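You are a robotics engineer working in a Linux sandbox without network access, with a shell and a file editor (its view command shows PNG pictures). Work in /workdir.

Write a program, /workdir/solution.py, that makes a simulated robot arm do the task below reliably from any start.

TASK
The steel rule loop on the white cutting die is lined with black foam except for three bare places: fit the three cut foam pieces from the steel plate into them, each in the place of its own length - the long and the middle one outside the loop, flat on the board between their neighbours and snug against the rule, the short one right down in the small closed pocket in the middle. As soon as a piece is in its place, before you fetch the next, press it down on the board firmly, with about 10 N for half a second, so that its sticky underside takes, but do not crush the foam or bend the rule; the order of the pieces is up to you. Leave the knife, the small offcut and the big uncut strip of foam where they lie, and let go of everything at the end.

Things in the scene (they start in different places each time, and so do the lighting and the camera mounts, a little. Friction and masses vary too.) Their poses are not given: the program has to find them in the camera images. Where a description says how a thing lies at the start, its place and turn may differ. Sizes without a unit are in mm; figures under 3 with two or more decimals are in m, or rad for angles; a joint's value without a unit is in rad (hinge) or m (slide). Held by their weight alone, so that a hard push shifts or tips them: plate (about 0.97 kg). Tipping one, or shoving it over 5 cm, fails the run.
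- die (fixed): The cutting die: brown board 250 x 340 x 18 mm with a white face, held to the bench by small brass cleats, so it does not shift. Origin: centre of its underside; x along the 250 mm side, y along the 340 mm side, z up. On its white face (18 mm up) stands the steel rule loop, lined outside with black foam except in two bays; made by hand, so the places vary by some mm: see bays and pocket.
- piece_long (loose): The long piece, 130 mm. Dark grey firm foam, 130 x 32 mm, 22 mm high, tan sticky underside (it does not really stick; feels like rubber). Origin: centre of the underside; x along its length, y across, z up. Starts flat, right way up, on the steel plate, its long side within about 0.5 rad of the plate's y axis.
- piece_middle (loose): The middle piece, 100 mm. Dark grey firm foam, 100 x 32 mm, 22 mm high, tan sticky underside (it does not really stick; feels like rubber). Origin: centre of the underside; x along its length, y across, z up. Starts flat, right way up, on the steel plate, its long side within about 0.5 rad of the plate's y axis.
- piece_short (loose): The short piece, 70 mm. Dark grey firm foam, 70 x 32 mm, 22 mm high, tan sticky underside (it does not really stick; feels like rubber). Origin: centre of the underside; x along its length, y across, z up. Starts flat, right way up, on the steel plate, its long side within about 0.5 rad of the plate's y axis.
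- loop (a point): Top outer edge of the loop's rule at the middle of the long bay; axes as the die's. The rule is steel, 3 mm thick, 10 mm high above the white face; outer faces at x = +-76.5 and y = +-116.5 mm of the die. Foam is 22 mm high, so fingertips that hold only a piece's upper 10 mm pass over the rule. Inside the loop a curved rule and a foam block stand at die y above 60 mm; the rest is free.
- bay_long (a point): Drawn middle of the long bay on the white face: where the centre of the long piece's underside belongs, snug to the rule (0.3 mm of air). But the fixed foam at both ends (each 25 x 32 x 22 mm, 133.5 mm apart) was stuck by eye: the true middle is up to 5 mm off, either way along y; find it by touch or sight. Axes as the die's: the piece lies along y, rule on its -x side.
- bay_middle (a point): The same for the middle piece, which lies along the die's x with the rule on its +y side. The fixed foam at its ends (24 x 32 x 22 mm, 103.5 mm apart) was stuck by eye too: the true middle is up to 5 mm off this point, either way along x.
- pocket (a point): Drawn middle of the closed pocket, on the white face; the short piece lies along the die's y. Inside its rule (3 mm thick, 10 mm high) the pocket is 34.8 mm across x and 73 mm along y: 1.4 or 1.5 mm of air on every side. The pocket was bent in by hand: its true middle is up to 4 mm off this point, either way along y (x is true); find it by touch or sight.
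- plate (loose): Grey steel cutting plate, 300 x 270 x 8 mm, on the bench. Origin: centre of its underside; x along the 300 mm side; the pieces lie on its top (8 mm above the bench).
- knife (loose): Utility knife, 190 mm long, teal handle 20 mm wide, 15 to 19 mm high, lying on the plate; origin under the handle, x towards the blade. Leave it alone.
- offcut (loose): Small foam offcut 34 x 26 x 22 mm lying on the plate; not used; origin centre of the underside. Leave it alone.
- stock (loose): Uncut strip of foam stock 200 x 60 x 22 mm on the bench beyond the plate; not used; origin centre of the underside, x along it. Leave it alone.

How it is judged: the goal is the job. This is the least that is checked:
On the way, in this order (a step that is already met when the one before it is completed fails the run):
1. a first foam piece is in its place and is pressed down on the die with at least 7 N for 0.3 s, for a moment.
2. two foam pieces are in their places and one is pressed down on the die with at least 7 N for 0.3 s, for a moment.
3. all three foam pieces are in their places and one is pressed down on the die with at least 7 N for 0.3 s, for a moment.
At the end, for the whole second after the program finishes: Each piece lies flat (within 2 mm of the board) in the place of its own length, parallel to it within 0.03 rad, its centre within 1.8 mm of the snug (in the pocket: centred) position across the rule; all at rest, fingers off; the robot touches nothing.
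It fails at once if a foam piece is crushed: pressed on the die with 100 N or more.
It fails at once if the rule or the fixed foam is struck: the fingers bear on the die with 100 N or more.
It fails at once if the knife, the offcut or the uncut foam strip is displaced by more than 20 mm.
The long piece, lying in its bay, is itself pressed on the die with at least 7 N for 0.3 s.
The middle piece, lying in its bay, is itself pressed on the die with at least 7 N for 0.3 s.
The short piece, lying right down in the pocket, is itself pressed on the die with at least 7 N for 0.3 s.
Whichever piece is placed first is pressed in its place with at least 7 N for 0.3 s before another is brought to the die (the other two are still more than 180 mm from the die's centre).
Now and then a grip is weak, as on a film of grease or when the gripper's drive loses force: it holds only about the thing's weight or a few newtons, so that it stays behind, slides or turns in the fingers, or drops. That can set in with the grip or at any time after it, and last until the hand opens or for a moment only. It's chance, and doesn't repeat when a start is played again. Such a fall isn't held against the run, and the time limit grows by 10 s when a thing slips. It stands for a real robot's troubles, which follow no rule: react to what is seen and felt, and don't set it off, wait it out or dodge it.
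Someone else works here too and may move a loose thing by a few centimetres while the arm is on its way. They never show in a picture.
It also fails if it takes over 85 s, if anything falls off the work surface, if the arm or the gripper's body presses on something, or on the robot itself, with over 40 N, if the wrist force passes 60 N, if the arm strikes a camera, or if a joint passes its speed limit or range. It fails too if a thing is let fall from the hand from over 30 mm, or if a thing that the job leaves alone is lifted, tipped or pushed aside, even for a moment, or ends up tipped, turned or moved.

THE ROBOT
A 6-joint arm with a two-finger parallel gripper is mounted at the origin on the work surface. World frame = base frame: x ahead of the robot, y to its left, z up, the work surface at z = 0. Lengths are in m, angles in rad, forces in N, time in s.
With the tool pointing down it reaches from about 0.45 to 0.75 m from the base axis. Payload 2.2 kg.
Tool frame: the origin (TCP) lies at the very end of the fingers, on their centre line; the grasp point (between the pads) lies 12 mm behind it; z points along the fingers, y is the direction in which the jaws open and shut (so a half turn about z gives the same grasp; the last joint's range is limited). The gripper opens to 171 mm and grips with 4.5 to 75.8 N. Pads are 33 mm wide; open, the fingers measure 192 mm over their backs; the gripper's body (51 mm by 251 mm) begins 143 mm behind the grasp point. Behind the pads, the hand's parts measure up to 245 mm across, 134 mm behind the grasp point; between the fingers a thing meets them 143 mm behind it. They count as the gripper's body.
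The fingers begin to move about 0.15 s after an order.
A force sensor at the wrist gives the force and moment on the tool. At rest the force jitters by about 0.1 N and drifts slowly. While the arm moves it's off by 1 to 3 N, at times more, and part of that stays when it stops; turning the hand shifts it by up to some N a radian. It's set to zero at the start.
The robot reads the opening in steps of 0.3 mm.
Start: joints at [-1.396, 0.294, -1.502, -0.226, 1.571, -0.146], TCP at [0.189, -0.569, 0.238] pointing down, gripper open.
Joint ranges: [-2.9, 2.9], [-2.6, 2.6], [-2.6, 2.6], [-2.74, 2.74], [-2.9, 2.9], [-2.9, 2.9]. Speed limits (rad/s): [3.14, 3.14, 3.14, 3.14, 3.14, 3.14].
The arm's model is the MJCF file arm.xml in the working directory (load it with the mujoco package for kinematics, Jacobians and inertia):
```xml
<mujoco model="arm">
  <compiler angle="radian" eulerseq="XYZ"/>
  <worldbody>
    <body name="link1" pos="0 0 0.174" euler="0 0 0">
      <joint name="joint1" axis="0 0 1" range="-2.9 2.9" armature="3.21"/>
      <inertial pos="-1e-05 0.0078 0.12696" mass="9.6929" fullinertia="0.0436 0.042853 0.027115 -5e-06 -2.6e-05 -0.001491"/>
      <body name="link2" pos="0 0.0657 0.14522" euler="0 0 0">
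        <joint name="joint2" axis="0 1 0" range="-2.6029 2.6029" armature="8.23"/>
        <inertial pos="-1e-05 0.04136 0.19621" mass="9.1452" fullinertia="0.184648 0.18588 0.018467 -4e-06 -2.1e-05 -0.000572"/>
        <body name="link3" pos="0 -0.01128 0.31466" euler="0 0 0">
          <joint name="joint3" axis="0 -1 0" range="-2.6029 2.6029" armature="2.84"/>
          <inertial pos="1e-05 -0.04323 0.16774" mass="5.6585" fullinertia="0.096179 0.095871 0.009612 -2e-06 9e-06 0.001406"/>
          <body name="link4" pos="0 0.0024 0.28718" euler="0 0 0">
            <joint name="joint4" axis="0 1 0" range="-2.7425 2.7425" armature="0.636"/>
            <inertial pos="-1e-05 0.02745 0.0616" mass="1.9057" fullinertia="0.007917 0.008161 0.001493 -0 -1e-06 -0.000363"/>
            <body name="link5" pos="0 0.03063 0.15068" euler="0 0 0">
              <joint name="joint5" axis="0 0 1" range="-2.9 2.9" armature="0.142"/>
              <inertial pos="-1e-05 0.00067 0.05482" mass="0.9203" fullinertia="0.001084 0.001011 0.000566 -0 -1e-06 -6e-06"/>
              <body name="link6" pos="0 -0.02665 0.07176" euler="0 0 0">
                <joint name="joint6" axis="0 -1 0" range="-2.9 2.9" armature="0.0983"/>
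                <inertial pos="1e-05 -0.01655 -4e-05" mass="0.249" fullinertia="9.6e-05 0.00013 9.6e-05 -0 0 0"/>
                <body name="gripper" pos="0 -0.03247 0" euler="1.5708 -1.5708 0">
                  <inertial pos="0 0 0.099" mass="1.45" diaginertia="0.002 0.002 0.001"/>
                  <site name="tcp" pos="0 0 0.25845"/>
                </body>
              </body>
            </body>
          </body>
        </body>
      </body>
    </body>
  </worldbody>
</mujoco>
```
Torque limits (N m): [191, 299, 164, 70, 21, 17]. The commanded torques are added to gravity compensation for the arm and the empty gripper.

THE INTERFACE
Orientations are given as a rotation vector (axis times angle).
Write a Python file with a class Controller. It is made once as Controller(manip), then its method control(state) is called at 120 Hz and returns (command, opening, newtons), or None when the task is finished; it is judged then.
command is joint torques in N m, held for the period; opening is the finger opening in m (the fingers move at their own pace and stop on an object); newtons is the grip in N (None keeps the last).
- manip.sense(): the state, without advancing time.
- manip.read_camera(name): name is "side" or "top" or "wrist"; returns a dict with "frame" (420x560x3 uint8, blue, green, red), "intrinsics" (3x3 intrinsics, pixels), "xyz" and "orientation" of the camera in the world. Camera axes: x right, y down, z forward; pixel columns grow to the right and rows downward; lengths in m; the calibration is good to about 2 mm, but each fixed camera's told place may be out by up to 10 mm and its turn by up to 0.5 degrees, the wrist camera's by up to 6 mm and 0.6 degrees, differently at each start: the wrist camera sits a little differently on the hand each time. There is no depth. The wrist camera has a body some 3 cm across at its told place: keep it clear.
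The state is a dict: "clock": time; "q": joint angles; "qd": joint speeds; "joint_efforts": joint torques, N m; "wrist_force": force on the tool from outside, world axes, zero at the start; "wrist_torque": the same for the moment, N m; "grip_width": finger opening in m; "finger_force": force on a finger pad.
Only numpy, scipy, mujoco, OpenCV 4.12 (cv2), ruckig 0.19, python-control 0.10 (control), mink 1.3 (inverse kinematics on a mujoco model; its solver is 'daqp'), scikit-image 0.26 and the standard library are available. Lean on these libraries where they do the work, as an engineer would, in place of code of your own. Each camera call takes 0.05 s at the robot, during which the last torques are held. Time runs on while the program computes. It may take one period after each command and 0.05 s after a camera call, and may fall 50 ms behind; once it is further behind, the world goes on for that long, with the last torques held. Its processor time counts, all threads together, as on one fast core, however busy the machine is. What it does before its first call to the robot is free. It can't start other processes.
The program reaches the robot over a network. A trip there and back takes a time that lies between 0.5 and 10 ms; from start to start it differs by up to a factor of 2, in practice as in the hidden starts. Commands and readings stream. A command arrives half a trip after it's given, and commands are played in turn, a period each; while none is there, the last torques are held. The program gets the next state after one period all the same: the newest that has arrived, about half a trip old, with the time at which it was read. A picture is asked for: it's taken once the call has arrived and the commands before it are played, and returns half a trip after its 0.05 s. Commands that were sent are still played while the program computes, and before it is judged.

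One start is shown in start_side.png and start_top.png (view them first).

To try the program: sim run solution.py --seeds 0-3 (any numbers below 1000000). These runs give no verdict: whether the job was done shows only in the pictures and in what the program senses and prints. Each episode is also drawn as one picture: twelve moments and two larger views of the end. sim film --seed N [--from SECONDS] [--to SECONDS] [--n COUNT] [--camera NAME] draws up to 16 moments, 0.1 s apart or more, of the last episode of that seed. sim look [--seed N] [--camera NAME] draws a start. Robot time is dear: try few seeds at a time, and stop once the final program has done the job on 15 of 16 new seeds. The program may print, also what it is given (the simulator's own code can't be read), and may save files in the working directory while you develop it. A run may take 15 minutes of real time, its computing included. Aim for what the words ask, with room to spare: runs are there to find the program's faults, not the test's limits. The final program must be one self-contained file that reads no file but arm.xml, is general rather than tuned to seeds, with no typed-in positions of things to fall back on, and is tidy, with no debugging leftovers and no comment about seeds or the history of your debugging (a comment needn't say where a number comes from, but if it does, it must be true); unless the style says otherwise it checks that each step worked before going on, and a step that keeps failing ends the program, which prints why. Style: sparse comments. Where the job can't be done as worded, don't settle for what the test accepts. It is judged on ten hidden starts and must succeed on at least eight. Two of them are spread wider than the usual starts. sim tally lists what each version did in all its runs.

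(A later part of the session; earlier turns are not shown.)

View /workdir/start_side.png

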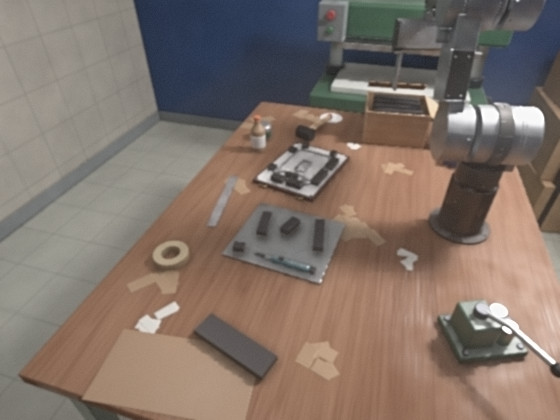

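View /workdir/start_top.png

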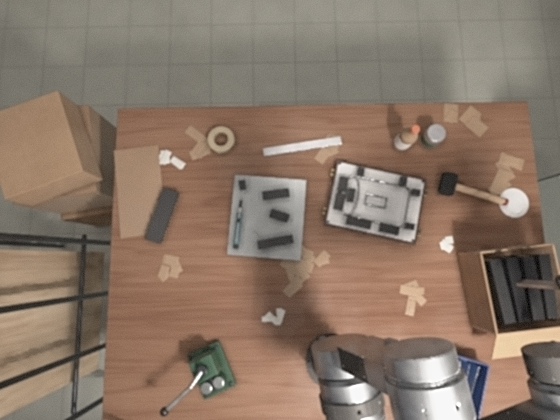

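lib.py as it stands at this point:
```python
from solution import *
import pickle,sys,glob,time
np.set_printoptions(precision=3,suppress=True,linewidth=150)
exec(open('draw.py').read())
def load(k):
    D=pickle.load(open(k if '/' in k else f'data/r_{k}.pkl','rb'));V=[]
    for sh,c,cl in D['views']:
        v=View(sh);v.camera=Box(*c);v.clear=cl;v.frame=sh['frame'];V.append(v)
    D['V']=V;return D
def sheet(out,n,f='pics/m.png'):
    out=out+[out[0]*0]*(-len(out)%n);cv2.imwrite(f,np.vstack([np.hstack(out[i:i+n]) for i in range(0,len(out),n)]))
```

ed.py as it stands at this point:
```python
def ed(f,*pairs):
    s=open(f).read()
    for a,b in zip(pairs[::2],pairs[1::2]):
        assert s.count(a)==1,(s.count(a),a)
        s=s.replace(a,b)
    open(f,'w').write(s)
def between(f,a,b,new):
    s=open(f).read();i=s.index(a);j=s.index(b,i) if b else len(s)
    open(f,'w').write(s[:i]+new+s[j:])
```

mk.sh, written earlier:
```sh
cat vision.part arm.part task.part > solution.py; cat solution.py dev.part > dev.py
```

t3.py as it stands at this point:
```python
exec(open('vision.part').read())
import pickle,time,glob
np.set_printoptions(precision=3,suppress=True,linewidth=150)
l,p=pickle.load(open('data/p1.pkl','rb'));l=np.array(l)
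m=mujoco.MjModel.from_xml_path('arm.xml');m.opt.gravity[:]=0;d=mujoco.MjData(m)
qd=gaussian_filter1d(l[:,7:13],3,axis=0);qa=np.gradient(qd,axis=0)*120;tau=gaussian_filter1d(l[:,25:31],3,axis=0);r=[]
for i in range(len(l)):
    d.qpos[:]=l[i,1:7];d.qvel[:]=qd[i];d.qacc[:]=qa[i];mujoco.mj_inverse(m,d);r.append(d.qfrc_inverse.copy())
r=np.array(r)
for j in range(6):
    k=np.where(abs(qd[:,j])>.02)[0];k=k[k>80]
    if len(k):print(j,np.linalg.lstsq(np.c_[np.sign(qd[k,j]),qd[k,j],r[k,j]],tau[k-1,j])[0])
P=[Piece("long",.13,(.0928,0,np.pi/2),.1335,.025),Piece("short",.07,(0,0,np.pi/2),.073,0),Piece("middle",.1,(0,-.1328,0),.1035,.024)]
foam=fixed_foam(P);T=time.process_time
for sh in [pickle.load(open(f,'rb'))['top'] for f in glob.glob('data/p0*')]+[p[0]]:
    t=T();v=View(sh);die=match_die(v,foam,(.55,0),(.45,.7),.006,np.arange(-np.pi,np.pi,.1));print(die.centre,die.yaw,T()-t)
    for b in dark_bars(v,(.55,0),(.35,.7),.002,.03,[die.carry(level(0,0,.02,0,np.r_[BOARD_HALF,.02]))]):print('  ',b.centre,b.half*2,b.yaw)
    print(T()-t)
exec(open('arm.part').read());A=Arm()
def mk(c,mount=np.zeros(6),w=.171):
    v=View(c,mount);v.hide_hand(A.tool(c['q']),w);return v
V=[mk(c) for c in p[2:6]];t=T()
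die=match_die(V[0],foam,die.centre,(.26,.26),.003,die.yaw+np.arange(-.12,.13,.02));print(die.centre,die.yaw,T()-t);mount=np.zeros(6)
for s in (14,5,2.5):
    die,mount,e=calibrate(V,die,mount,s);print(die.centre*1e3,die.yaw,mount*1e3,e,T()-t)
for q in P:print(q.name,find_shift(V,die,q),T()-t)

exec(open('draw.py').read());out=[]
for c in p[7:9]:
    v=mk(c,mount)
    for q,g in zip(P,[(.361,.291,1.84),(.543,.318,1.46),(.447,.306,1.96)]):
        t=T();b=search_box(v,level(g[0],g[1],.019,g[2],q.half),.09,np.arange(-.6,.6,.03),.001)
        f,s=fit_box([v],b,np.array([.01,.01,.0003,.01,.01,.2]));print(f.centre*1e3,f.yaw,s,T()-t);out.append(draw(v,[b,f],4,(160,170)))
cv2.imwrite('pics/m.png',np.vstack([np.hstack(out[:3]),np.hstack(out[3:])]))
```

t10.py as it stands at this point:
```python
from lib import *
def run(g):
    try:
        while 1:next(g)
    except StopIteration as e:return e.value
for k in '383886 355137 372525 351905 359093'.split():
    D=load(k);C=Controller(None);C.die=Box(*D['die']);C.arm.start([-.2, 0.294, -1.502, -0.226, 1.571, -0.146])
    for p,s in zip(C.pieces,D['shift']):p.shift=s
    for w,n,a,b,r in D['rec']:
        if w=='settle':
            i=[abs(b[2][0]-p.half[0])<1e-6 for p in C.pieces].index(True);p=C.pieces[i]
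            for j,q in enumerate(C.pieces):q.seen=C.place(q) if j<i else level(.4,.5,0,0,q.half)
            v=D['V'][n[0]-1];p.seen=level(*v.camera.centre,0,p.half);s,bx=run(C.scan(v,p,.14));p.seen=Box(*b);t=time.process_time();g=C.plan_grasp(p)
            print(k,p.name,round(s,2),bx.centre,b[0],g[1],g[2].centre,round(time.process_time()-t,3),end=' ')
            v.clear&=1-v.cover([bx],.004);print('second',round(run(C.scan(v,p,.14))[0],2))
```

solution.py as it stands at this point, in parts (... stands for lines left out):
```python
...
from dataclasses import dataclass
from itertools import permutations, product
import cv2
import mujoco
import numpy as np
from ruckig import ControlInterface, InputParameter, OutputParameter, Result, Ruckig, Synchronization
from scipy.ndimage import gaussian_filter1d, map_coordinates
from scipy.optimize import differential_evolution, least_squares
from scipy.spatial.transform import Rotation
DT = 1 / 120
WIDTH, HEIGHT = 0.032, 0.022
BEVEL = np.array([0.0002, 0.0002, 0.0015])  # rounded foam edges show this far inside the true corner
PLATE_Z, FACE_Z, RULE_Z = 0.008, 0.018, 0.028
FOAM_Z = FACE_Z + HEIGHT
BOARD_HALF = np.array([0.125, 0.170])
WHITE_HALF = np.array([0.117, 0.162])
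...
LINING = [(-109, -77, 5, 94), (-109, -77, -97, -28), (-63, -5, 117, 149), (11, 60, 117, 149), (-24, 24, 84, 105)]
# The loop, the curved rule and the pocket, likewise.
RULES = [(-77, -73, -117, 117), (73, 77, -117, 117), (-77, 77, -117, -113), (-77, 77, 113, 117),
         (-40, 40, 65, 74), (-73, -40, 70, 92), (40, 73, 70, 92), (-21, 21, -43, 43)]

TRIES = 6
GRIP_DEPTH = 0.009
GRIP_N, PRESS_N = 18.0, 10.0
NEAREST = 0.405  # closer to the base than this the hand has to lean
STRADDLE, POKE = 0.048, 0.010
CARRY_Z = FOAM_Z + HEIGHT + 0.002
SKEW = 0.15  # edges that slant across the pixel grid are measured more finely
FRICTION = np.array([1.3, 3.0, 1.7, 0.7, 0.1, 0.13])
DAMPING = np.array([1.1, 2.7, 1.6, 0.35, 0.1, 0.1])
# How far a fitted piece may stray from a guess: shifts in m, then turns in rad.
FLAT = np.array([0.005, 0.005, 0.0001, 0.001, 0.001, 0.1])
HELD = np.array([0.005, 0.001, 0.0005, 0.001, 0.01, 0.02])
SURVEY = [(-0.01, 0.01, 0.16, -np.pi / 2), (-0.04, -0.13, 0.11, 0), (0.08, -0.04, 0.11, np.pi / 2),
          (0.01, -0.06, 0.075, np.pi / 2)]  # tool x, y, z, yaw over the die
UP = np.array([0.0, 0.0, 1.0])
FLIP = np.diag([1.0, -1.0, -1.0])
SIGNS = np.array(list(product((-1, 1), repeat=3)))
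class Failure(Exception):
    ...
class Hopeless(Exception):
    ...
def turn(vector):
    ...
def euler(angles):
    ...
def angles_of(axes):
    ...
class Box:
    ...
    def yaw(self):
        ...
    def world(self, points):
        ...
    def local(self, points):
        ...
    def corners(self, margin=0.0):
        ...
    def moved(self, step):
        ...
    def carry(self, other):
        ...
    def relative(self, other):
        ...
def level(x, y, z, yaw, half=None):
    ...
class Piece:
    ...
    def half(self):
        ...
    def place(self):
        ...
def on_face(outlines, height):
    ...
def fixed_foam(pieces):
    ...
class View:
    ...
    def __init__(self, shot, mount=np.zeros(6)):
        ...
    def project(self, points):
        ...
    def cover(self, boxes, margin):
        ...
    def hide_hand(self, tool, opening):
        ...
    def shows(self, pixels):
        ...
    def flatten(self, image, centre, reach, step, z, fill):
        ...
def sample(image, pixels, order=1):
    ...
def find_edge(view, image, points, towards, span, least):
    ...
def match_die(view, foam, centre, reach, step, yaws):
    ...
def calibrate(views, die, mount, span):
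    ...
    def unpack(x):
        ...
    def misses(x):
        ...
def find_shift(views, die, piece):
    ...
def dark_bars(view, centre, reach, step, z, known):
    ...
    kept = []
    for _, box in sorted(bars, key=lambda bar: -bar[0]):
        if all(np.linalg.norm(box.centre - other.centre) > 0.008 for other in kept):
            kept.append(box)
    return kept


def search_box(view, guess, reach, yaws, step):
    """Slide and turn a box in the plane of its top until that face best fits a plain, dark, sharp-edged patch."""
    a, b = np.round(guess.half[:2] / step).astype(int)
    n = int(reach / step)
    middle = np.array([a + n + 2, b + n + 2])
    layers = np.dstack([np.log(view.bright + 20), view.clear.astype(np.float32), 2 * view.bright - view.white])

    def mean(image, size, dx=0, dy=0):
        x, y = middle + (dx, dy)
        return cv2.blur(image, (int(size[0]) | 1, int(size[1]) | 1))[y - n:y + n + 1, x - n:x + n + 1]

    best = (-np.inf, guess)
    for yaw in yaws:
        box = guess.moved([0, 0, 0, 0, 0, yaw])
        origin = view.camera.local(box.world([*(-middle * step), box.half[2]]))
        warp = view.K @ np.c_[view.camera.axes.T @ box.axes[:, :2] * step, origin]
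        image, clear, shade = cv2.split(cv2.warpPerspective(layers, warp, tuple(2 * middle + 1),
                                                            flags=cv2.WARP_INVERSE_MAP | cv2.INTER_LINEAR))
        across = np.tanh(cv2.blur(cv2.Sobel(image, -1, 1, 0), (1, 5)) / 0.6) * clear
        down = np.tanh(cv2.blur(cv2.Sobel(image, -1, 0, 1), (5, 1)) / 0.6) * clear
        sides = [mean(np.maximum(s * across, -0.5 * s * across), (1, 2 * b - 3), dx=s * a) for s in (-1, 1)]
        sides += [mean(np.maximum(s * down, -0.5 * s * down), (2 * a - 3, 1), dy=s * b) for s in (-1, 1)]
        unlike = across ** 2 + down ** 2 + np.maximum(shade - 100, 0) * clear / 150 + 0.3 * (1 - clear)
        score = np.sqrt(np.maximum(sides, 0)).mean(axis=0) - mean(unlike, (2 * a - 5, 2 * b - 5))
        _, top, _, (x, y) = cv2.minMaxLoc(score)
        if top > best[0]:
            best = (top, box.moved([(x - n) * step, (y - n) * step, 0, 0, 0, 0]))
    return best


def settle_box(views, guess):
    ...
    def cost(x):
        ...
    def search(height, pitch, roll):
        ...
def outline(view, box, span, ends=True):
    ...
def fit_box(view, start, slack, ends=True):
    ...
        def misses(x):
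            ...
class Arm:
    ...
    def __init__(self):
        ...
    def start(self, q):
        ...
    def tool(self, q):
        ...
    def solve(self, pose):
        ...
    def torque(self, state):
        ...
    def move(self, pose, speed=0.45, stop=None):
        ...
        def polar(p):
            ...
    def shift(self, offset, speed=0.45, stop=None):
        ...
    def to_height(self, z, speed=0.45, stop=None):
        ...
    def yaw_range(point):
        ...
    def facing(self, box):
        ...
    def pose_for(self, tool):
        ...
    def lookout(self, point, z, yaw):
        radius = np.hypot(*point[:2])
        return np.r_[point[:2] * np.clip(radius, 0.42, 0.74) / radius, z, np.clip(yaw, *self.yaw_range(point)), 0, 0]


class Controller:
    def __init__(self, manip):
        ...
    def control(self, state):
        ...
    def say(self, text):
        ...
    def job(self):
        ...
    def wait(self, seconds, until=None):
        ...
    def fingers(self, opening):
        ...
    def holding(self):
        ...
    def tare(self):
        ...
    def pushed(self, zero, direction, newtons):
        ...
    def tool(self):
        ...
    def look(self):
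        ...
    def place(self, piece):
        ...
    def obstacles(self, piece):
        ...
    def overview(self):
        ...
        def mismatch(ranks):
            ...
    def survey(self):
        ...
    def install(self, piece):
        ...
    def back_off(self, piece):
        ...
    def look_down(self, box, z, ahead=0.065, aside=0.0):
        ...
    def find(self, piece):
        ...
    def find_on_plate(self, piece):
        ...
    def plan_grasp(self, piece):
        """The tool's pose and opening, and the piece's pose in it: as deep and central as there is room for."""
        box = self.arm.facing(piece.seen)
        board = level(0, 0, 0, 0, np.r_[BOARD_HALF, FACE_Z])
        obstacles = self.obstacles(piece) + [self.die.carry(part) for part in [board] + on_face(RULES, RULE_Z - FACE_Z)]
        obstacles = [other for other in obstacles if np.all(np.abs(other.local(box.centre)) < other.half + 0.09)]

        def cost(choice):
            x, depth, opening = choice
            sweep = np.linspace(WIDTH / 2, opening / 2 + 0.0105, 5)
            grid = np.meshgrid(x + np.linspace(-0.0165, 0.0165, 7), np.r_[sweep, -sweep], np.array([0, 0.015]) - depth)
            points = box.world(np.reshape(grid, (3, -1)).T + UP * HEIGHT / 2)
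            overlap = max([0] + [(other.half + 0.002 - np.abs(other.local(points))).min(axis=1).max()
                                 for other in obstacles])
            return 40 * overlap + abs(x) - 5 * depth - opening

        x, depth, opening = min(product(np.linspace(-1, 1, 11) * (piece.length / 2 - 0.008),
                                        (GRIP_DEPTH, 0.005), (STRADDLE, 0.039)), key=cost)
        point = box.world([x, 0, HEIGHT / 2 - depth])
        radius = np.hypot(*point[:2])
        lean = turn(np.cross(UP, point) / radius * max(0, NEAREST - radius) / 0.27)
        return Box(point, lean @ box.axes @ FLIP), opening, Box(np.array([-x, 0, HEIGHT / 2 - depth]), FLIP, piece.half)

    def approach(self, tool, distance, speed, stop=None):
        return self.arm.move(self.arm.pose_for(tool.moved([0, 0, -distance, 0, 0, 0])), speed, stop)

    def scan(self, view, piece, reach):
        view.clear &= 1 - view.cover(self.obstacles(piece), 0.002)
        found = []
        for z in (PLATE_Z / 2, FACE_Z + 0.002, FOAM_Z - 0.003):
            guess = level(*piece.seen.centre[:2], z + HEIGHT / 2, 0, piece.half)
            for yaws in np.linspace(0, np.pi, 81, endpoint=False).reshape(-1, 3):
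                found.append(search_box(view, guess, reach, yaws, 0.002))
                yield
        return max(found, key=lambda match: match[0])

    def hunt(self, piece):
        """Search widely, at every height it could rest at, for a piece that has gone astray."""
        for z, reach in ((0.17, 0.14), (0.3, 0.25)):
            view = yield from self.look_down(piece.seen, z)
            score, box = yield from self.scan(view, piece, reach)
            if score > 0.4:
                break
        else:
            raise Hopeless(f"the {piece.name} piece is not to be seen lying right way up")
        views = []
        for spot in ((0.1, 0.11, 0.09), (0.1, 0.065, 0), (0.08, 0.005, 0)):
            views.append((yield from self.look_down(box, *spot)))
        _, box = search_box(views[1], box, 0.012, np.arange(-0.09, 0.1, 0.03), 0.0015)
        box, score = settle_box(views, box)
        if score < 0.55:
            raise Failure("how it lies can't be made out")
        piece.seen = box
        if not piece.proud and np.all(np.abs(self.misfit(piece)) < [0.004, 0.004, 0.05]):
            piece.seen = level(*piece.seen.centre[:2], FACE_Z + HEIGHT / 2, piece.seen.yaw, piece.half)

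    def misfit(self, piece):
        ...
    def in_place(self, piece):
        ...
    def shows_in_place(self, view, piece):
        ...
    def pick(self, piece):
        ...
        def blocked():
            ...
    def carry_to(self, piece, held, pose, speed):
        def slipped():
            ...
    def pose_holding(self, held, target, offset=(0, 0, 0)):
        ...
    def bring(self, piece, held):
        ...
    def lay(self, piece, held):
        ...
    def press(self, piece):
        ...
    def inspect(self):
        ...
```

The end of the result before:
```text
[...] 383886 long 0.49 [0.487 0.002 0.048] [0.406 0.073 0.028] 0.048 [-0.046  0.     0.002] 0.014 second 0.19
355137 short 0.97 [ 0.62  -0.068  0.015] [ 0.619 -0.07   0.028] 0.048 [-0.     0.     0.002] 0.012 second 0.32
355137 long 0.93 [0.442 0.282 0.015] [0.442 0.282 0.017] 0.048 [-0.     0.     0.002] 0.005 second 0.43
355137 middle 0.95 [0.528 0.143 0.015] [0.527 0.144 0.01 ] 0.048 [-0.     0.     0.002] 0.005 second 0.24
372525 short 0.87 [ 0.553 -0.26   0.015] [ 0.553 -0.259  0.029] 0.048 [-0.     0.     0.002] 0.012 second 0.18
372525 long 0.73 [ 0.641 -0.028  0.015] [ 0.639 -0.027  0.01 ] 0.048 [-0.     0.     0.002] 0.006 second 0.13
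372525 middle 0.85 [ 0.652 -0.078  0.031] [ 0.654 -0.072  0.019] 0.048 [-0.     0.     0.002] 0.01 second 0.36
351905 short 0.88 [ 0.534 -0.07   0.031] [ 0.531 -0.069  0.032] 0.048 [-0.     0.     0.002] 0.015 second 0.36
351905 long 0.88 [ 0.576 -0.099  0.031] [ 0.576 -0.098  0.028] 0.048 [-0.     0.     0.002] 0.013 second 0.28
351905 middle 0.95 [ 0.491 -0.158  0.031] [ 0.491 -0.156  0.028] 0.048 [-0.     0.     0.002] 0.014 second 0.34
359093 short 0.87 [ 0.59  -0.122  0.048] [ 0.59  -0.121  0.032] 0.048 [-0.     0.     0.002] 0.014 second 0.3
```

```bash
cd /workdir; (cat dev.py; echo 'NEAREST=0.45') > lean.py; sim run drop.py --seeds 12-15 > o1.txt; sim run lean.py --seeds 6 >> o1.txt; grep -v "shows_in\|find_on" o1.txt
```

```text
seed 12: ran (84.63 s, 1.09 s of it while the program computed)
  peaks (forces smoothed over 0.04 s; joint_speed as a share of its limit): {'wrist_N': 12.56, 'joint_speed': 0.68}
  printed:
      6.4 s  die fitted to 0.11 mm; places off their drawing by 0.4, -3.1, -3.5 mm
          fit find [489.7 351.9  19. ] [ 1.672 -0.     0.   ] 0.64
       DROP at 0.2
     13.1 s  short piece: it slipped out of the fingers
          scan 0.78 [556. -41.  31.]
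          settle [558.7 -42.   38.4] [ 1.129 -0.255 -0.018] 0.87
          fit find [558.3 -41.8  38.4] [ 1.122 -0.255 -0.016] 0.95
          fit bring [ 545.9 -114.8   62.1] [1.123 0.002 0.   ] 0.69
     31.0 s  short piece pressed with 10.6 N, top +0.0 mm
          fit find [403.  323.5  19. ] [ 1.848 -0.     0.   ] 1.0
       DROP at 0.19
     37.7 s  long piece: it slipped out of the fingers
          scan 0.54 [595. -25.  48.]
          settle [595.5 -28.3  50.4] [1.096 0.    0.   ] 0.79
          fit find [595.2 -28.7  50.4] [1.094 0.    0.   ] 0.53
          fit bring [ 589.5 -141.4   62.1] [ 1.127  0.002 -0.   ] 0.95
     56.5 s  long piece pressed with 11.3 N, top +0.1 mm
          fit find [579.3 361.7  19. ] [ 1.482 -0.     0.   ] 1.0
       DROP at 0.25
     63.0 s  middle piece: it slipped out of the fingers
          scan 0.57 [604.  -4.  48.]
          settle [604.8  -6.1  50.8] [1.085 0.    0.   ] 0.83
          fit find [605.   -6.   50.8] [ 1.076 -0.     0.   ] 0.86
          fit bring [ 502.8 -196.8   62. ] [-0.453 -0.001  0.   ] 0.77
     82.3 s  middle piece pressed with 11.1 N, top +0.0 mm
     83.3 s  short piece lies +0.1 mm across and +2 mrad off its place
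     83.3 s  long piece lies +0.4 mm across and +1 mrad off its place
     83.3 s  middle piece lies +0.5 mm across and -3 mrad off its place
     83.3 s  done: all three pieces are in place and pressed
    key 361459 mount [-1.  -0.   5.2  1.3  3.7 -5.1] die [ 0.545 -0.116  0.   ] -0.45
seed 13: ran (84.85 s, 2.38 s of it while the program computed)
  peaks (forces smoothed over 0.04 s; joint_speed as a share of its limit): {'wrist_N': 12.69, 'joint_speed': 0.67}
  printed:
      6.4 s  die fitted to 0.14 mm; places off their drawing by 2.6, 3.1, -4.2 mm
          fit find [407.6 332.3  19. ] [1.892 0.    0.   ] 1.0
       DROP at 0.24
     13.1 s  short piece: it slipped out of the fingers
          scan 0.71 [585.  13.  48.]
          settle [584.6  13.9  50.3] [1.401 0.    0.   ] 0.86
          fit find [585.   13.5  50.3] [1.399 0.    0.   ] 0.42
          fit bring [ 596.8 -122.2   62.1] [1.236 0.    0.   ] 1.0
     30.4 s  short piece pressed with 11.0 N, top +0.1 mm
          fit find [505.8 330.4  19. ] [ 1.369 -0.     0.   ] 1.0
       DROP at 0.19
     36.9 s  long piece: it slipped out of the fingers
          scan 0.72 [660. -98.  31.]
          settle [661.5 -96.2  34.5] [ 1.316 -0.121 -0.008] 0.82
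          fit find [661.  -96.6  34.4] [ 1.314 -0.121 -0.007] 0.53
          fit bring [ 645.7 -137.9   61.9] [1.242e+00 1.000e-03 0.000e+00] 0.91
     55.3 s  long piece pressed with 11.7 N, top +0.1 mm
          fit find [597.1 306.6  19. ] [ 1.66 -0.   -0.  ] 1.0
       DROP at 0.23
     61.5 s  middle piece: it slipped out of the fingers
          scan 0.39 [615. -15.  15.]
          scan 0.53 [ 630. -433.   15.]
          settle [ 634.1 -440.    55.5] [ 2.522  0.34  -0.608] 0.39
     69.2 s  middle piece: how it lies can't be made out
          scan 0.38 [616. -15.  15.]
          scan 0.52 [ 628. -435.   15.]
          settle [ 634.7 -437.    55.1] [ 2.576  0.378 -0.489] 0.4
     77.2 s  middle piece: how it lies can't be made out
          scan 0.38 [616. -15.  15.]
          scan 0.52 [ 630. -433.   15.]
    key 379275 mount [-3.  -2.6  3.8 -5.6 -6.5 -5.6] die [ 0.596 -0.125  0.   ] -0.33
seed 14: ran (20.59 s, 0.29 s of it while the program computed)
  peaks (forces smoothed over 0.04 s; joint_speed as a share of its limit): {'wrist_N': 11.21, 'joint_speed': 0.77}
  printed:
      6.5 s  die fitted to 0.12 mm; places off their drawing by -4.0, -0.3, 2.1 mm
          fit find [435.8 365.2  19. ] [ 1.357 -0.    -0.   ] 0.96
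       DROP at 0.2
     13.0 s  short piece: it slipped out of the fingers
          scan 0.77 [485.  59.  31.]
          settle [489.1  58.7  46.1] [ 1.759 -0.146 -0.549] 0.88
     19.3 s  stopped: the move is beyond the arm's reach
    key 383886 mount [-2.9 -3.9  1.6 -1.6  3.3 -2.8] die [ 0.473 -0.042  0.   ] 0.51
seed 15: ran (41.84 s, 0.73 s of it while the program computed)
  peaks (forces smoothed over 0.04 s; joint_speed as a share of its limit): {'wrist_N': 12.03, 'joint_speed': 0.66}
  printed:
      6.5 s  die fitted to 0.14 mm; places off their drawing by 2.5, -4.1, -1.4 mm
          fit find [584.6 347.2  19. ] [ 1.471 -0.    -0.   ] 1.0
       DROP at 0.22
     12.6 s  short piece: it slipped out of the fingers
          scan 0.92 [610.   4.  31.]
          settle [609.8   4.4  29.4] [0.862 0.    0.   ] 0.95
          fit find [610.3   4.7  29.4] [ 0.873 -0.    -0.   ] 0.75
          fit bring [627.3 -34.4  61.8] [ 0.936 -0.005  0.   ] 1.0
     29.6 s  short piece pressed with 11.0 N, top +0.1 mm
          fit find [496.4 340.6  19. ] [ 1.567 -0.    -0.   ] 1.0
       DROP at 0.18
     35.8 s  long piece: it slipped out of the fingers
          scan 0.4 [670.  37.  48.]
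          scan 0.4 [637. -10.  48.]
     40.5 s  stopped: the long piece is not to be seen lying right way up
    key 387135 mount [ 3.7  0.7  4.6 10.2  3.4 -1.1] die [ 0.626 -0.038  0.   ] -0.64
seed 12 drawn, picture: /workdir/pics/film_24_12.png
seed 13 drawn, picture: /workdir/pics/film_24_13.png
seed 14 drawn, picture: /workdir/pics/film_24_14.png
seed 15 drawn, picture: /workdir/pics/film_24_15.png
4 run
seed 6: ran (51.18 s, 0.2 s of it while the program computed)
  peaks (forces smoothed over 0.04 s; joint_speed as a share of its limit): {'wrist_N': 12.3, 'joint_speed': 0.68}
  printed:
      6.1 s  die fitted to 0.12 mm; places off their drawing by 2.6, 0.1, -0.9 mm
          fit find [439.7 218.3  19. ] [ 1.26 -0.    0.  ] 1.0
          fit bring [ 465.1 -197.4   61.9] [ 1.393 -0.005 -0.   ] 1.0
     19.3 s  short piece pressed with 10.6 N, top +0.0 mm
          fit find [351.  233.8  19. ] [ 1.627 -0.    -0.   ] 1.0
          fit bring [ 514.4 -208.9   62.2] [ 1.393e+00 -1.000e-03 -1.000e-03] 0.92
     34.5 s  long piece pressed with 11.1 N, top +0.1 mm
          fit find [534.6 214.7  19. ] [ 1.707 -0.     0.   ] 1.0
          fit bring [ 447.8 -289.3   61.7] [-0.173 -0.003  0.   ] 0.63
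     49.0 s  middle piece pressed with 10.9 N, top +0.0 mm
     49.9 s  short piece lies +0.6 mm across and +2 mrad off its place
     49.9 s  long piece lies +0.3 mm across and -1 mrad off its place
     49.9 s  middle piece lies +0.5 mm across and -2 mrad off its place
     49.9 s  done: all three pieces are in place and pressed
    key 349135 mount [-2.7 -1.5  5.3  4.2  0.5  1.6] die [ 0.464 -0.2    0.   ] -0.18
seed 6 drawn, picture: /workdir/pics/film_25_6.png
1 run
```

```bash
cd /workdir; python - <<'E'
from lib import *
o=[]
for k,i in(('379275',None),('387135',-2),('383886',-2)):
    D=load(k)
    if i is None:i=[n for w,n,*_ in D['rec'] if w=='settle'][2][0]-1;print(i)
    o.append(cv2.resize(D['V'][i].frame[:300,140:400],None,fx=2.5,fy=2.5))
sheet(o,3)
E
```

View /workdir/pics/m.png

```text
26
```

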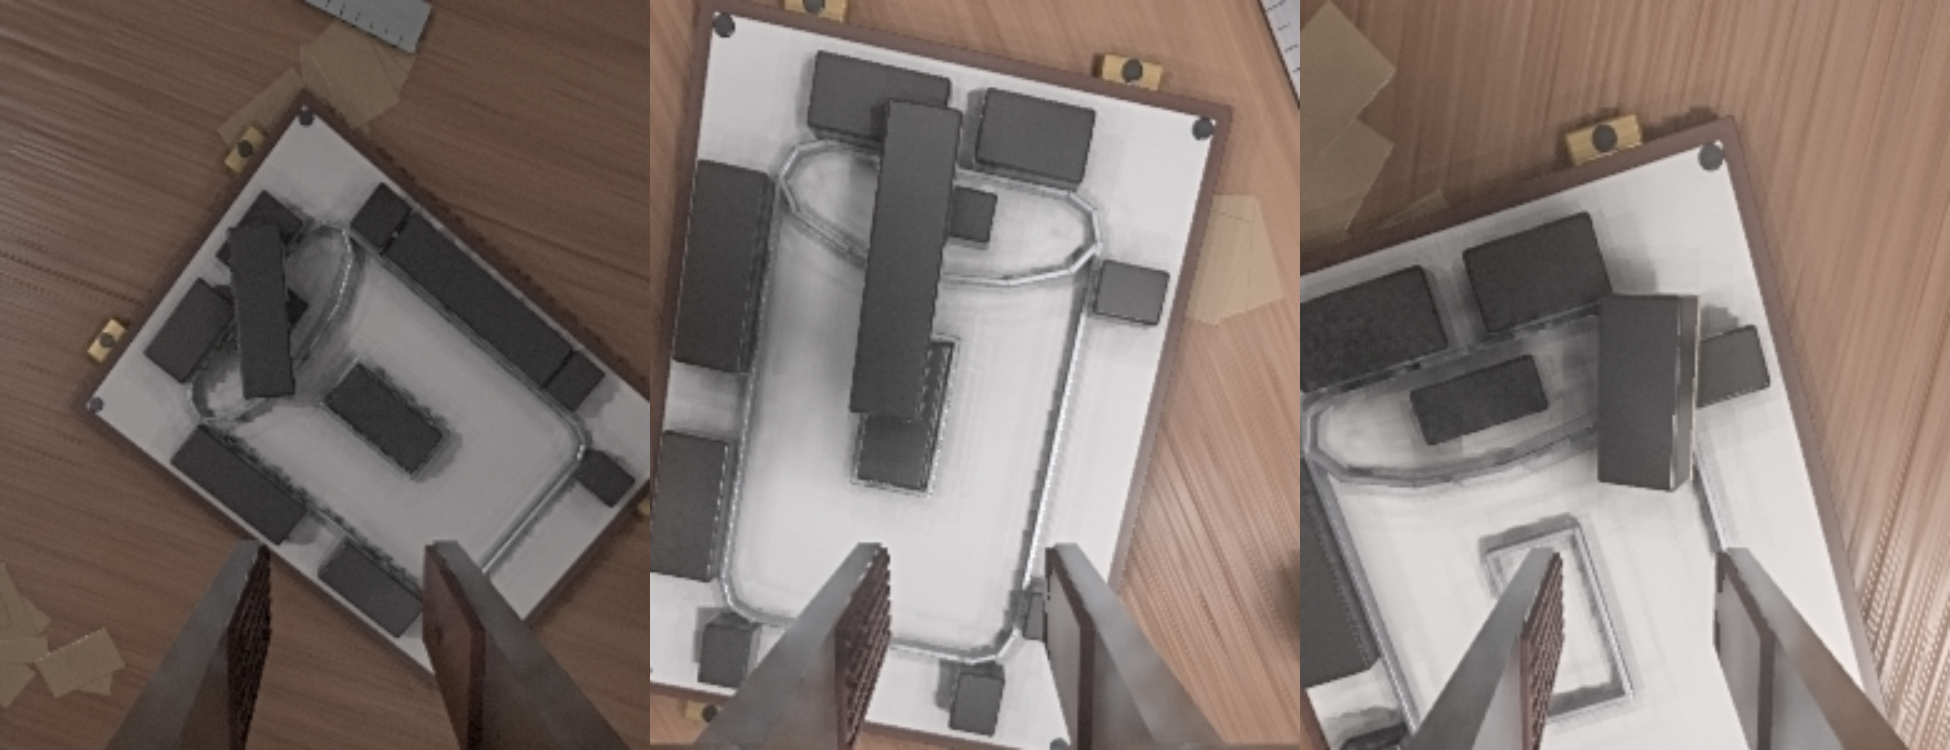

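```bash
cd /workdir; python - <<'E'
from ed import *
ed('vision.part','def search_box(view, guess, reach, yaws, step):','def search_box(view, guess, reach, yaws, step, penalty=0):',
'''    layers = np.dstack([np.log(view.bright + 20), view.clear.astype(np.float32), 2 * view.bright - view.white])
''','''    pale = np.maximum(2 * view.bright - view.white - 100, 0) / 150
    layers = np.dstack([np.log(view.bright + 20), view.clear, np.where(view.clear, pale, 0.15) + penalty])
''','image, clear, shade = cv2','image, clear, unlike = cv2',
'unlike = across ** 2 + down ** 2 + np.maximum(shade - 100, 0) * clear / 150 + 0.3 * (1 - clear)','unlike += across ** 2 + down ** 2')
ed('task.part','''        view.clear &= 1 - view.cover(self.obstacles(piece), 0.002)
''','''        known = self.obstacles(piece)
        tops = view.cover([Box(box.world(UP * box.half), box.axes, box.half * [1, 1, 0]) for box in known], -0.003)
        view.clear &= 1 - view.cover(known, 0.002) | tops
''','yaws, 0.002))','yaws, 0.002, np.float32(0.5) * tops))',
'''        radius = np.hypot(*point[:2])
        lean = turn(np.cross(UP, point) / radius * max(0, NEAREST - radius) / 0.27)
''','''        wrist = point + 0.33 * box.axes[:, 2]
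        radius = np.hypot(*wrist[:2])
        lean = turn(np.cross(UP, wrist) / radius * (np.clip(radius, *WRIST_REACH) - radius) / 0.28)
''','1 - view.cover(known, 0.002) | tops','(1 - view.cover(known, 0.002)) | tops')
ed('vision.part','NEAREST = 0.405  # closer to the base than this the hand has to lean','WRIST_REACH = 0.405, 0.8  # beyond these radii the hand has to lean')
ed('t10.py',"'383886 355137","'379275 361459 383886 355137")
E
sh mk.sh; cat >> t10.py <<'E'
D=load('387135');C.die=Box(*D['die'])
for p,s in zip(C.pieces,D['shift']):p.shift=s
C.pieces[0].seen=C.place(C.pieces[0]);v=D['V'][-2];p=C.pieces[1];p.seen=level(*v.camera.centre,0,p.half);print(run(C.scan(v,p,.14)))
E
python t10.py
```

```text
379275 short 0.66 [0.583 0.016 0.031] [0.585 0.014 0.05 ] 0.048 [-0.     0.     0.002] 0.014 second 0.27
379275 long 0.7 [ 0.661 -0.098  0.031] [ 0.661 -0.096  0.034] 0.048 [-0.     0.     0.002] 0.015 second 0.38
379275 middle 0.4 [ 0.635 -0.049  0.048] [ 0.634 -0.44   0.056] 0.048 [-0.     0.     0.002] 0.004 second 0.55
379275 middle 0.39 [ 0.632 -0.048  0.031] [ 0.635 -0.437  0.055] 0.048 [-0.     0.     0.002] 0.005 second 0.55
361459 short 0.73 [ 0.557 -0.042  0.031] [ 0.559 -0.042  0.038] 0.048 [-0.     0.     0.002] 0.013 second 0.33
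361459 long 0.51 [ 0.596 -0.026  0.048] [ 0.595 -0.028  0.05 ] 0.048 [-0.     0.     0.002] 0.018 second 0.29
361459 middle 0.51 [ 0.603 -0.004  0.048] [ 0.605 -0.006  0.051] 0.048 [-0.     0.     0.002] 0.017 second 0.27
383886 short 0.77 [0.485 0.059 0.031] [0.489 0.059 0.046] 0.048 [-0.     0.     0.002] 0.012 second 0.34
355137 short 0.97 [ 0.62  -0.068  0.015] [ 0.619 -0.07   0.028] 0.048 [-0.     0.     0.002] 0.009 second 0.34
355137 long 0.93 [0.442 0.282 0.015] [0.442 0.282 0.017] 0.048 [-0.     0.     0.002] 0.003 second 0.51
355137 middle 0.95 [0.528 0.143 0.015] [0.527 0.144 0.01 ] 0.048 [-0.     0.     0.002] 0.006 second 0.29
372525 short 0.87 [ 0.553 -0.26   0.015] [ 0.553 -0.259  0.029] 0.048 [-0.     0.     0.002] 0.014 second 0.33
372525 long 0.75 [ 0.641 -0.028  0.015] [ 0.639 -0.027  0.01 ] 0.048 [-0.     0.     0.002] 0.006 second 0.26
372525 middle 0.85 [ 0.652 -0.078  0.031] [ 0.654 -0.072  0.019] 0.048 [-0.     0.     0.002] 0.01 second 0.42
351905 short 0.88 [ 0.534 -0.07   0.031] [ 0.531 -0.069  0.032] 0.048 [-0.     0.     0.002] 0.015 second 0.38
351905 long 0.88 [ 0.576 -0.099  0.031] [ 0.576 -0.098  0.028] 0.048 [-0.     0.     0.002] 0.013 second 0.35
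351905 middle 0.95 [ 0.491 -0.158  0.031] [ 0.491 -0.156  0.028] 0.048 [-0.     0.     0.002] 0.014 second 0.34
359093 short 0.87 [ 0.59  -0.122  0.048] [ 0.59  -0.121  0.032] 0.048 [-0.     0.     0.002] 0.014 second 0.38
(0.2933720648288727, Box(centre=array([0.673, 0.041, 0.048]), axes=array([[ 0.566, -0.825,  0.   ],
       [ 0.825,  0.566,  0.   ],
       [ 0.   ,  0.   ,  1.   ]]), half=array([0.065, 0.016, 0.011])))
```

```bash
cd /workdir; python - <<'E'
from ed import *
between('vision.part','        sides = [mean','        unlike +=','''        unseen = 0.2 * (1 - clear)
        sides = [mean(np.maximum(s * across, -0.5 * s * across) + unseen, (1, 2 * b - 3), dx=s * a) for s in (-1, 1)]
        sides += [mean(np.maximum(s * down, -0.5 * s * down) + unseen, (2 * a - 3, 1), dy=s * b) for s in (-1, 1)]
''')
ed('vision.part','pale, 0.15)','pale, 0.25)')
ed('task.part','if score > 0.4:','if score > 0.38:')
E
sh mk.sh; python t10.py | cut -c1-130
```

```text
379275 short 0.63 [0.583 0.016 0.031] [0.585 0.014 0.05 ] 0.048 [-0.     0.     0.002] 0.013 second 0.59
379275 long 0.78 [ 0.661 -0.098  0.031] [ 0.661 -0.096  0.034] 0.048 [-0.     0.     0.002] 0.014 second 0.56
379275 middle 0.39 [ 0.635 -0.049  0.048] [ 0.634 -0.44   0.056] 0.048 [-0.     0.     0.002] 0.007 second 0.59
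379275 middle 0.38 [ 0.632 -0.048  0.031] [ 0.635 -0.437  0.055] 0.048 [-0.     0.     0.002] 0.006 second 0.59
361459 short 0.73 [ 0.556 -0.042  0.031] [ 0.559 -0.042  0.038] 0.048 [-0.     0.     0.002] 0.008 second 0.59
361459 long 0.52 [0.612 0.102 0.048] [ 0.595 -0.028  0.05 ] 0.048 [-0.     0.     0.002] 0.017 second 0.59
361459 middle 0.52 [0.75  0.043 0.048] [ 0.605 -0.006  0.051] 0.048 [-0.     0.     0.002] 0.018 second 0.59
383886 short 0.79 [0.485 0.059 0.031] [0.489 0.059 0.046] 0.048 [-0.     0.     0.002] 0.014 second 0.59
355137 short 0.97 [ 0.62  -0.068  0.015] [ 0.619 -0.07   0.028] 0.048 [-0.     0.     0.002] 0.012 second 0.55
355137 long 0.93 [0.442 0.282 0.015] [0.442 0.282 0.017] 0.048 [-0.     0.     0.002] 0.005 second 0.64
355137 middle 0.95 [0.528 0.143 0.015] [0.527 0.144 0.01 ] 0.048 [-0.     0.     0.002] 0.005 second 0.56
372525 short 0.87 [ 0.553 -0.26   0.015] [ 0.553 -0.259  0.029] 0.048 [-0.     0.     0.002] 0.016 second 0.57
372525 long 0.77 [ 0.641 -0.028  0.015] [ 0.639 -0.027  0.01 ] 0.048 [-0.     0.     0.002] 0.006 second 0.33
372525 middle 0.85 [ 0.652 -0.078  0.031] [ 0.654 -0.072  0.019] 0.048 [-0.     0.     0.002] 0.009 second 0.46
351905 short 0.88 [ 0.534 -0.07   0.031] [ 0.531 -0.069  0.032] 0.048 [-0.     0.     0.002] 0.014 second 0.55
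351905 long 0.88 [ 0.576 -0.099  0.031] [ 0.576 -0.098  0.028] 0.048 [-0.     0.     0.002] 0.013 second 0.5
351905 middle 0.95 [ 0.491 -0.158  0.031] [ 0.491 -0.156  0.028] 0.048 [-0.     0.     0.002] 0.016 second 0.52
359093 short 0.87 [ 0.59  -0.122  0.048] [ 0.59  -0.121  0.032] 0.048 [-0.     0.     0.002] 0.015 second 0.56
(0.5124989748001099, Box(centre=array([0.715, 0.152, 0.048]), axes=array([[-0.5  , -0.866,  0.   ],
       [ 0.866, -0.5  ,  0.   ],
       [ 0.   ,  0.   ,  1.   ]]), half=array([0.065, 0.016, 0.011])))
```

```bash
cd /workdir; python - <<'E'
from ed import *
ed('vision.part','tuple(2 * middle + 1),\n','tuple(2 * middle + 1), borderValue=(0, 0, 0.5),\n')
E
sh mk.sh; cat >> t10.py <<'E'
D=load('379275');C.die=Box(*D['die'])
for p,s in zip(C.pieces,D['shift']):p.shift=s;p.seen=C.place(p)
v=D['V'][25];p=C.pieces[2];p.seen=level(*v.camera.centre,0,p.half);print(run(C.scan(v,p,.14)))
E
python t10.py | cut -c1-130
```

```text
379275 short 0.63 [0.583 0.016 0.031] [0.585 0.014 0.05 ] 0.048 [-0.     0.     0.002] 0.015 second 0.27
379275 long 0.78 [ 0.661 -0.098  0.031] [ 0.661 -0.096  0.034] 0.048 [-0.     0.     0.002] 0.008 second 0.42
379275 middle 0.39 [ 0.635 -0.049  0.048] [ 0.634 -0.44   0.056] 0.048 [-0.     0.     0.002] 0.004 second 0.55
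379275 middle 0.38 [ 0.632 -0.048  0.031] [ 0.635 -0.437  0.055] 0.048 [-0.     0.     0.002] 0.004 second 0.55
361459 short 0.73 [ 0.556 -0.042  0.031] [ 0.559 -0.042  0.038] 0.048 [-0.     0.     0.002] 0.008 second 0.34
361459 long 0.51 [ 0.596 -0.026  0.048] [ 0.595 -0.028  0.05 ] 0.048 [-0.     0.     0.002] 0.016 second 0.23
361459 middle 0.52 [ 0.603 -0.004  0.048] [ 0.605 -0.006  0.051] 0.048 [-0.     0.     0.002] 0.018 second 0.27
383886 short 0.79 [0.485 0.059 0.031] [0.489 0.059 0.046] 0.048 [-0.     0.     0.002] 0.016 second 0.37
355137 short 0.97 [ 0.62  -0.068  0.015] [ 0.619 -0.07   0.028] 0.048 [-0.     0.     0.002] 0.011 second 0.33
355137 long 0.93 [0.442 0.282 0.015] [0.442 0.282 0.017] 0.048 [-0.     0.     0.002] 0.004 second 0.5
355137 middle 0.95 [0.528 0.143 0.015] [0.527 0.144 0.01 ] 0.048 [-0.     0.     0.002] 0.005 second 0.36
372525 short 0.87 [ 0.553 -0.26   0.015] [ 0.553 -0.259  0.029] 0.048 [-0.     0.     0.002] 0.016 second 0.44
372525 long 0.77 [ 0.641 -0.028  0.015] [ 0.639 -0.027  0.01 ] 0.048 [-0.     0.     0.002] 0.006 second 0.33
372525 middle 0.85 [ 0.652 -0.078  0.031] [ 0.654 -0.072  0.019] 0.048 [-0.     0.     0.002] 0.007 second 0.46
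351905 short 0.88 [ 0.534 -0.07   0.031] [ 0.531 -0.069  0.032] 0.048 [-0.     0.     0.002] 0.015 second 0.44
351905 long 0.88 [ 0.576 -0.099  0.031] [ 0.576 -0.098  0.028] 0.048 [-0.     0.     0.002] 0.013 second 0.38
351905 middle 0.95 [ 0.491 -0.158  0.031] [ 0.491 -0.156  0.028] 0.048 [-0.     0.     0.002] 0.013 second 0.38
359093 short 0.87 [ 0.59  -0.122  0.048] [ 0.59  -0.121  0.032] 0.048 [-0.     0.     0.002] 0.019 second 0.44
(0.3582325279712677, Box(centre=array([ 0.635, -0.01 ,  0.031]), axes=array([[ 0.566, -0.825,  0.   ],
       [ 0.825,  0.566,  0.   ],
       [ 0.   ,  0.   ,  1.   ]]), half=array([0.065, 0.016, 0.011])))
(0.3103426992893219, Box(centre=array([ 0.629, -0.028,  0.015]), axes=array([[ 0.91 , -0.414,  0.   ],
       [ 0.414,  0.91 ,  0.   ],
       [ 0.   ,  0.   ,  1.   ]]), half=array([0.05 , 0.016, 0.011])))
```

```bash
cd /workdir; python - <<'E'
from ed import *
between('task.part','    def scan','    def hunt','''    def scan(self, view, piece, reach):
        """Best match for a piece: first with the edges of all other foam blanked out, then finely with them."""
        known, clear = self.obstacles(piece), view.clear
        tops = view.cover([Box(box.world(UP * box.half), box.axes, box.half * [1, 1, 0]) for box in known], -0.003)
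        view.clear = clear & ((1 - view.cover(known, 0.002)) | tops)
        heights = np.array([PLATE_Z / 2, FACE_Z + 0.002, FOAM_Z - 0.002]) + HEIGHT / 2
        found = []
        for z, yaws in product(heights, np.linspace(0, np.pi, 81, endpoint=False).reshape(-1, 3)):
            guess = level(*piece.seen.centre[:2], z, 0, piece.half)
            found.append(search_box(view, guess, reach, yaws, 0.002, np.float32(0.3) * tops))
            yield
        _, rough = max(found, key=lambda match: match[0])
        view.clear = clear
        return max((search_box(view, level(*rough.centre[:2], z, rough.yaw, piece.half), 0.03,
                               np.arange(-0.12, 0.13, 0.03), 0.0015, np.float32(0.3) * tops) for z in heights),
                   key=lambda match: match[0])

''')
ed('task.part','if score > 0.38:','if score > 0.4:')
E
sh mk.sh; python t10.py | cut -c1-130
```

```text
379275 short 0.69 [0.584 0.013 0.049] [0.585 0.014 0.05 ] 0.048 [-0.     0.     0.002] 0.013 second 0.27
379275 long 0.76 [ 0.661 -0.097  0.031] [ 0.661 -0.096  0.034] 0.048 [-0.     0.     0.002] 0.016 second 0.39
379275 middle 0.4 [ 0.632 -0.047  0.031] [ 0.634 -0.44   0.056] 0.048 [-0.     0.     0.002] 0.005 second 0.53
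379275 middle 0.39 [ 0.635 -0.048  0.049] [ 0.635 -0.437  0.055] 0.048 [-0.     0.     0.002] 0.004 second 0.53
361459 short 0.71 [ 0.558 -0.044  0.049] [ 0.559 -0.042  0.038] 0.048 [-0.     0.     0.002] 0.014 second 0.3
361459 long 0.51 [ 0.595 -0.028  0.049] [ 0.595 -0.028  0.05 ] 0.048 [-0.     0.     0.002] 0.015 second 0.24
361459 middle 0.59 [ 0.604 -0.005  0.049] [ 0.605 -0.006  0.051] 0.048 [-0.     0.     0.002] 0.018 second 0.28
383886 short 0.75 [0.487 0.057 0.049] [0.489 0.059 0.046] 0.048 [-0.     0.     0.002] 0.015 second 0.33
355137 short 0.95 [ 0.619 -0.071  0.031] [ 0.619 -0.07   0.028] 0.048 [-0.     0.     0.002] 0.012 second 0.53
355137 long 0.91 [0.44  0.283 0.015] [0.442 0.282 0.017] 0.048 [-0.     0.     0.002] 0.005 second 0.53
355137 middle 0.93 [0.528 0.143 0.015] [0.527 0.144 0.01 ] 0.048 [-0.     0.     0.002] 0.005 second 0.33
372525 short 0.87 [ 0.553 -0.26   0.031] [ 0.553 -0.259  0.029] 0.048 [-0.     0.     0.002] 0.014 second 0.38
372525 long 0.72 [ 0.641 -0.028  0.015] [ 0.639 -0.027  0.01 ] 0.048 [-0.     0.     0.002] 0.009 second 0.32
372525 middle 0.83 [ 0.655 -0.073  0.015] [ 0.654 -0.072  0.019] 0.048 [-0.     0.     0.002] 0.009 second 0.45
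351905 short 0.88 [ 0.533 -0.069  0.031] [ 0.531 -0.069  0.032] 0.048 [-0.     0.     0.002] 0.015 second 0.41
351905 long 0.86 [ 0.576 -0.099  0.031] [ 0.576 -0.098  0.028] 0.048 [-0.     0.     0.002] 0.012 second 0.35
351905 middle 0.93 [ 0.49  -0.156  0.031] [ 0.491 -0.156  0.028] 0.048 [-0.     0.     0.002] 0.015 second 0.41
359093 short 0.86 [ 0.592 -0.123  0.049] [ 0.59  -0.121  0.032] 0.048 [-0.     0.     0.002] 0.017 second 0.42
(0.41740885376930237, Box(centre=array([ 0.633, -0.011,  0.015]), axes=array([[ 0.566, -0.825,  0.   ],
       [ 0.825,  0.566,  0.   ],
       [ 0.   ,  0.   ,  1.   ]]), half=array([0.065, 0.016, 0.011])))
(0.3991430699825287, Box(centre=array([ 0.628, -0.026,  0.015]), axes=array([[ 0.91 , -0.414,  0.   ],
       [ 0.414,  0.91 ,  0.   ],
       [ 0.   ,  0.   ,  1.   ]]), half=array([0.05 , 0.016, 0.011])))
```

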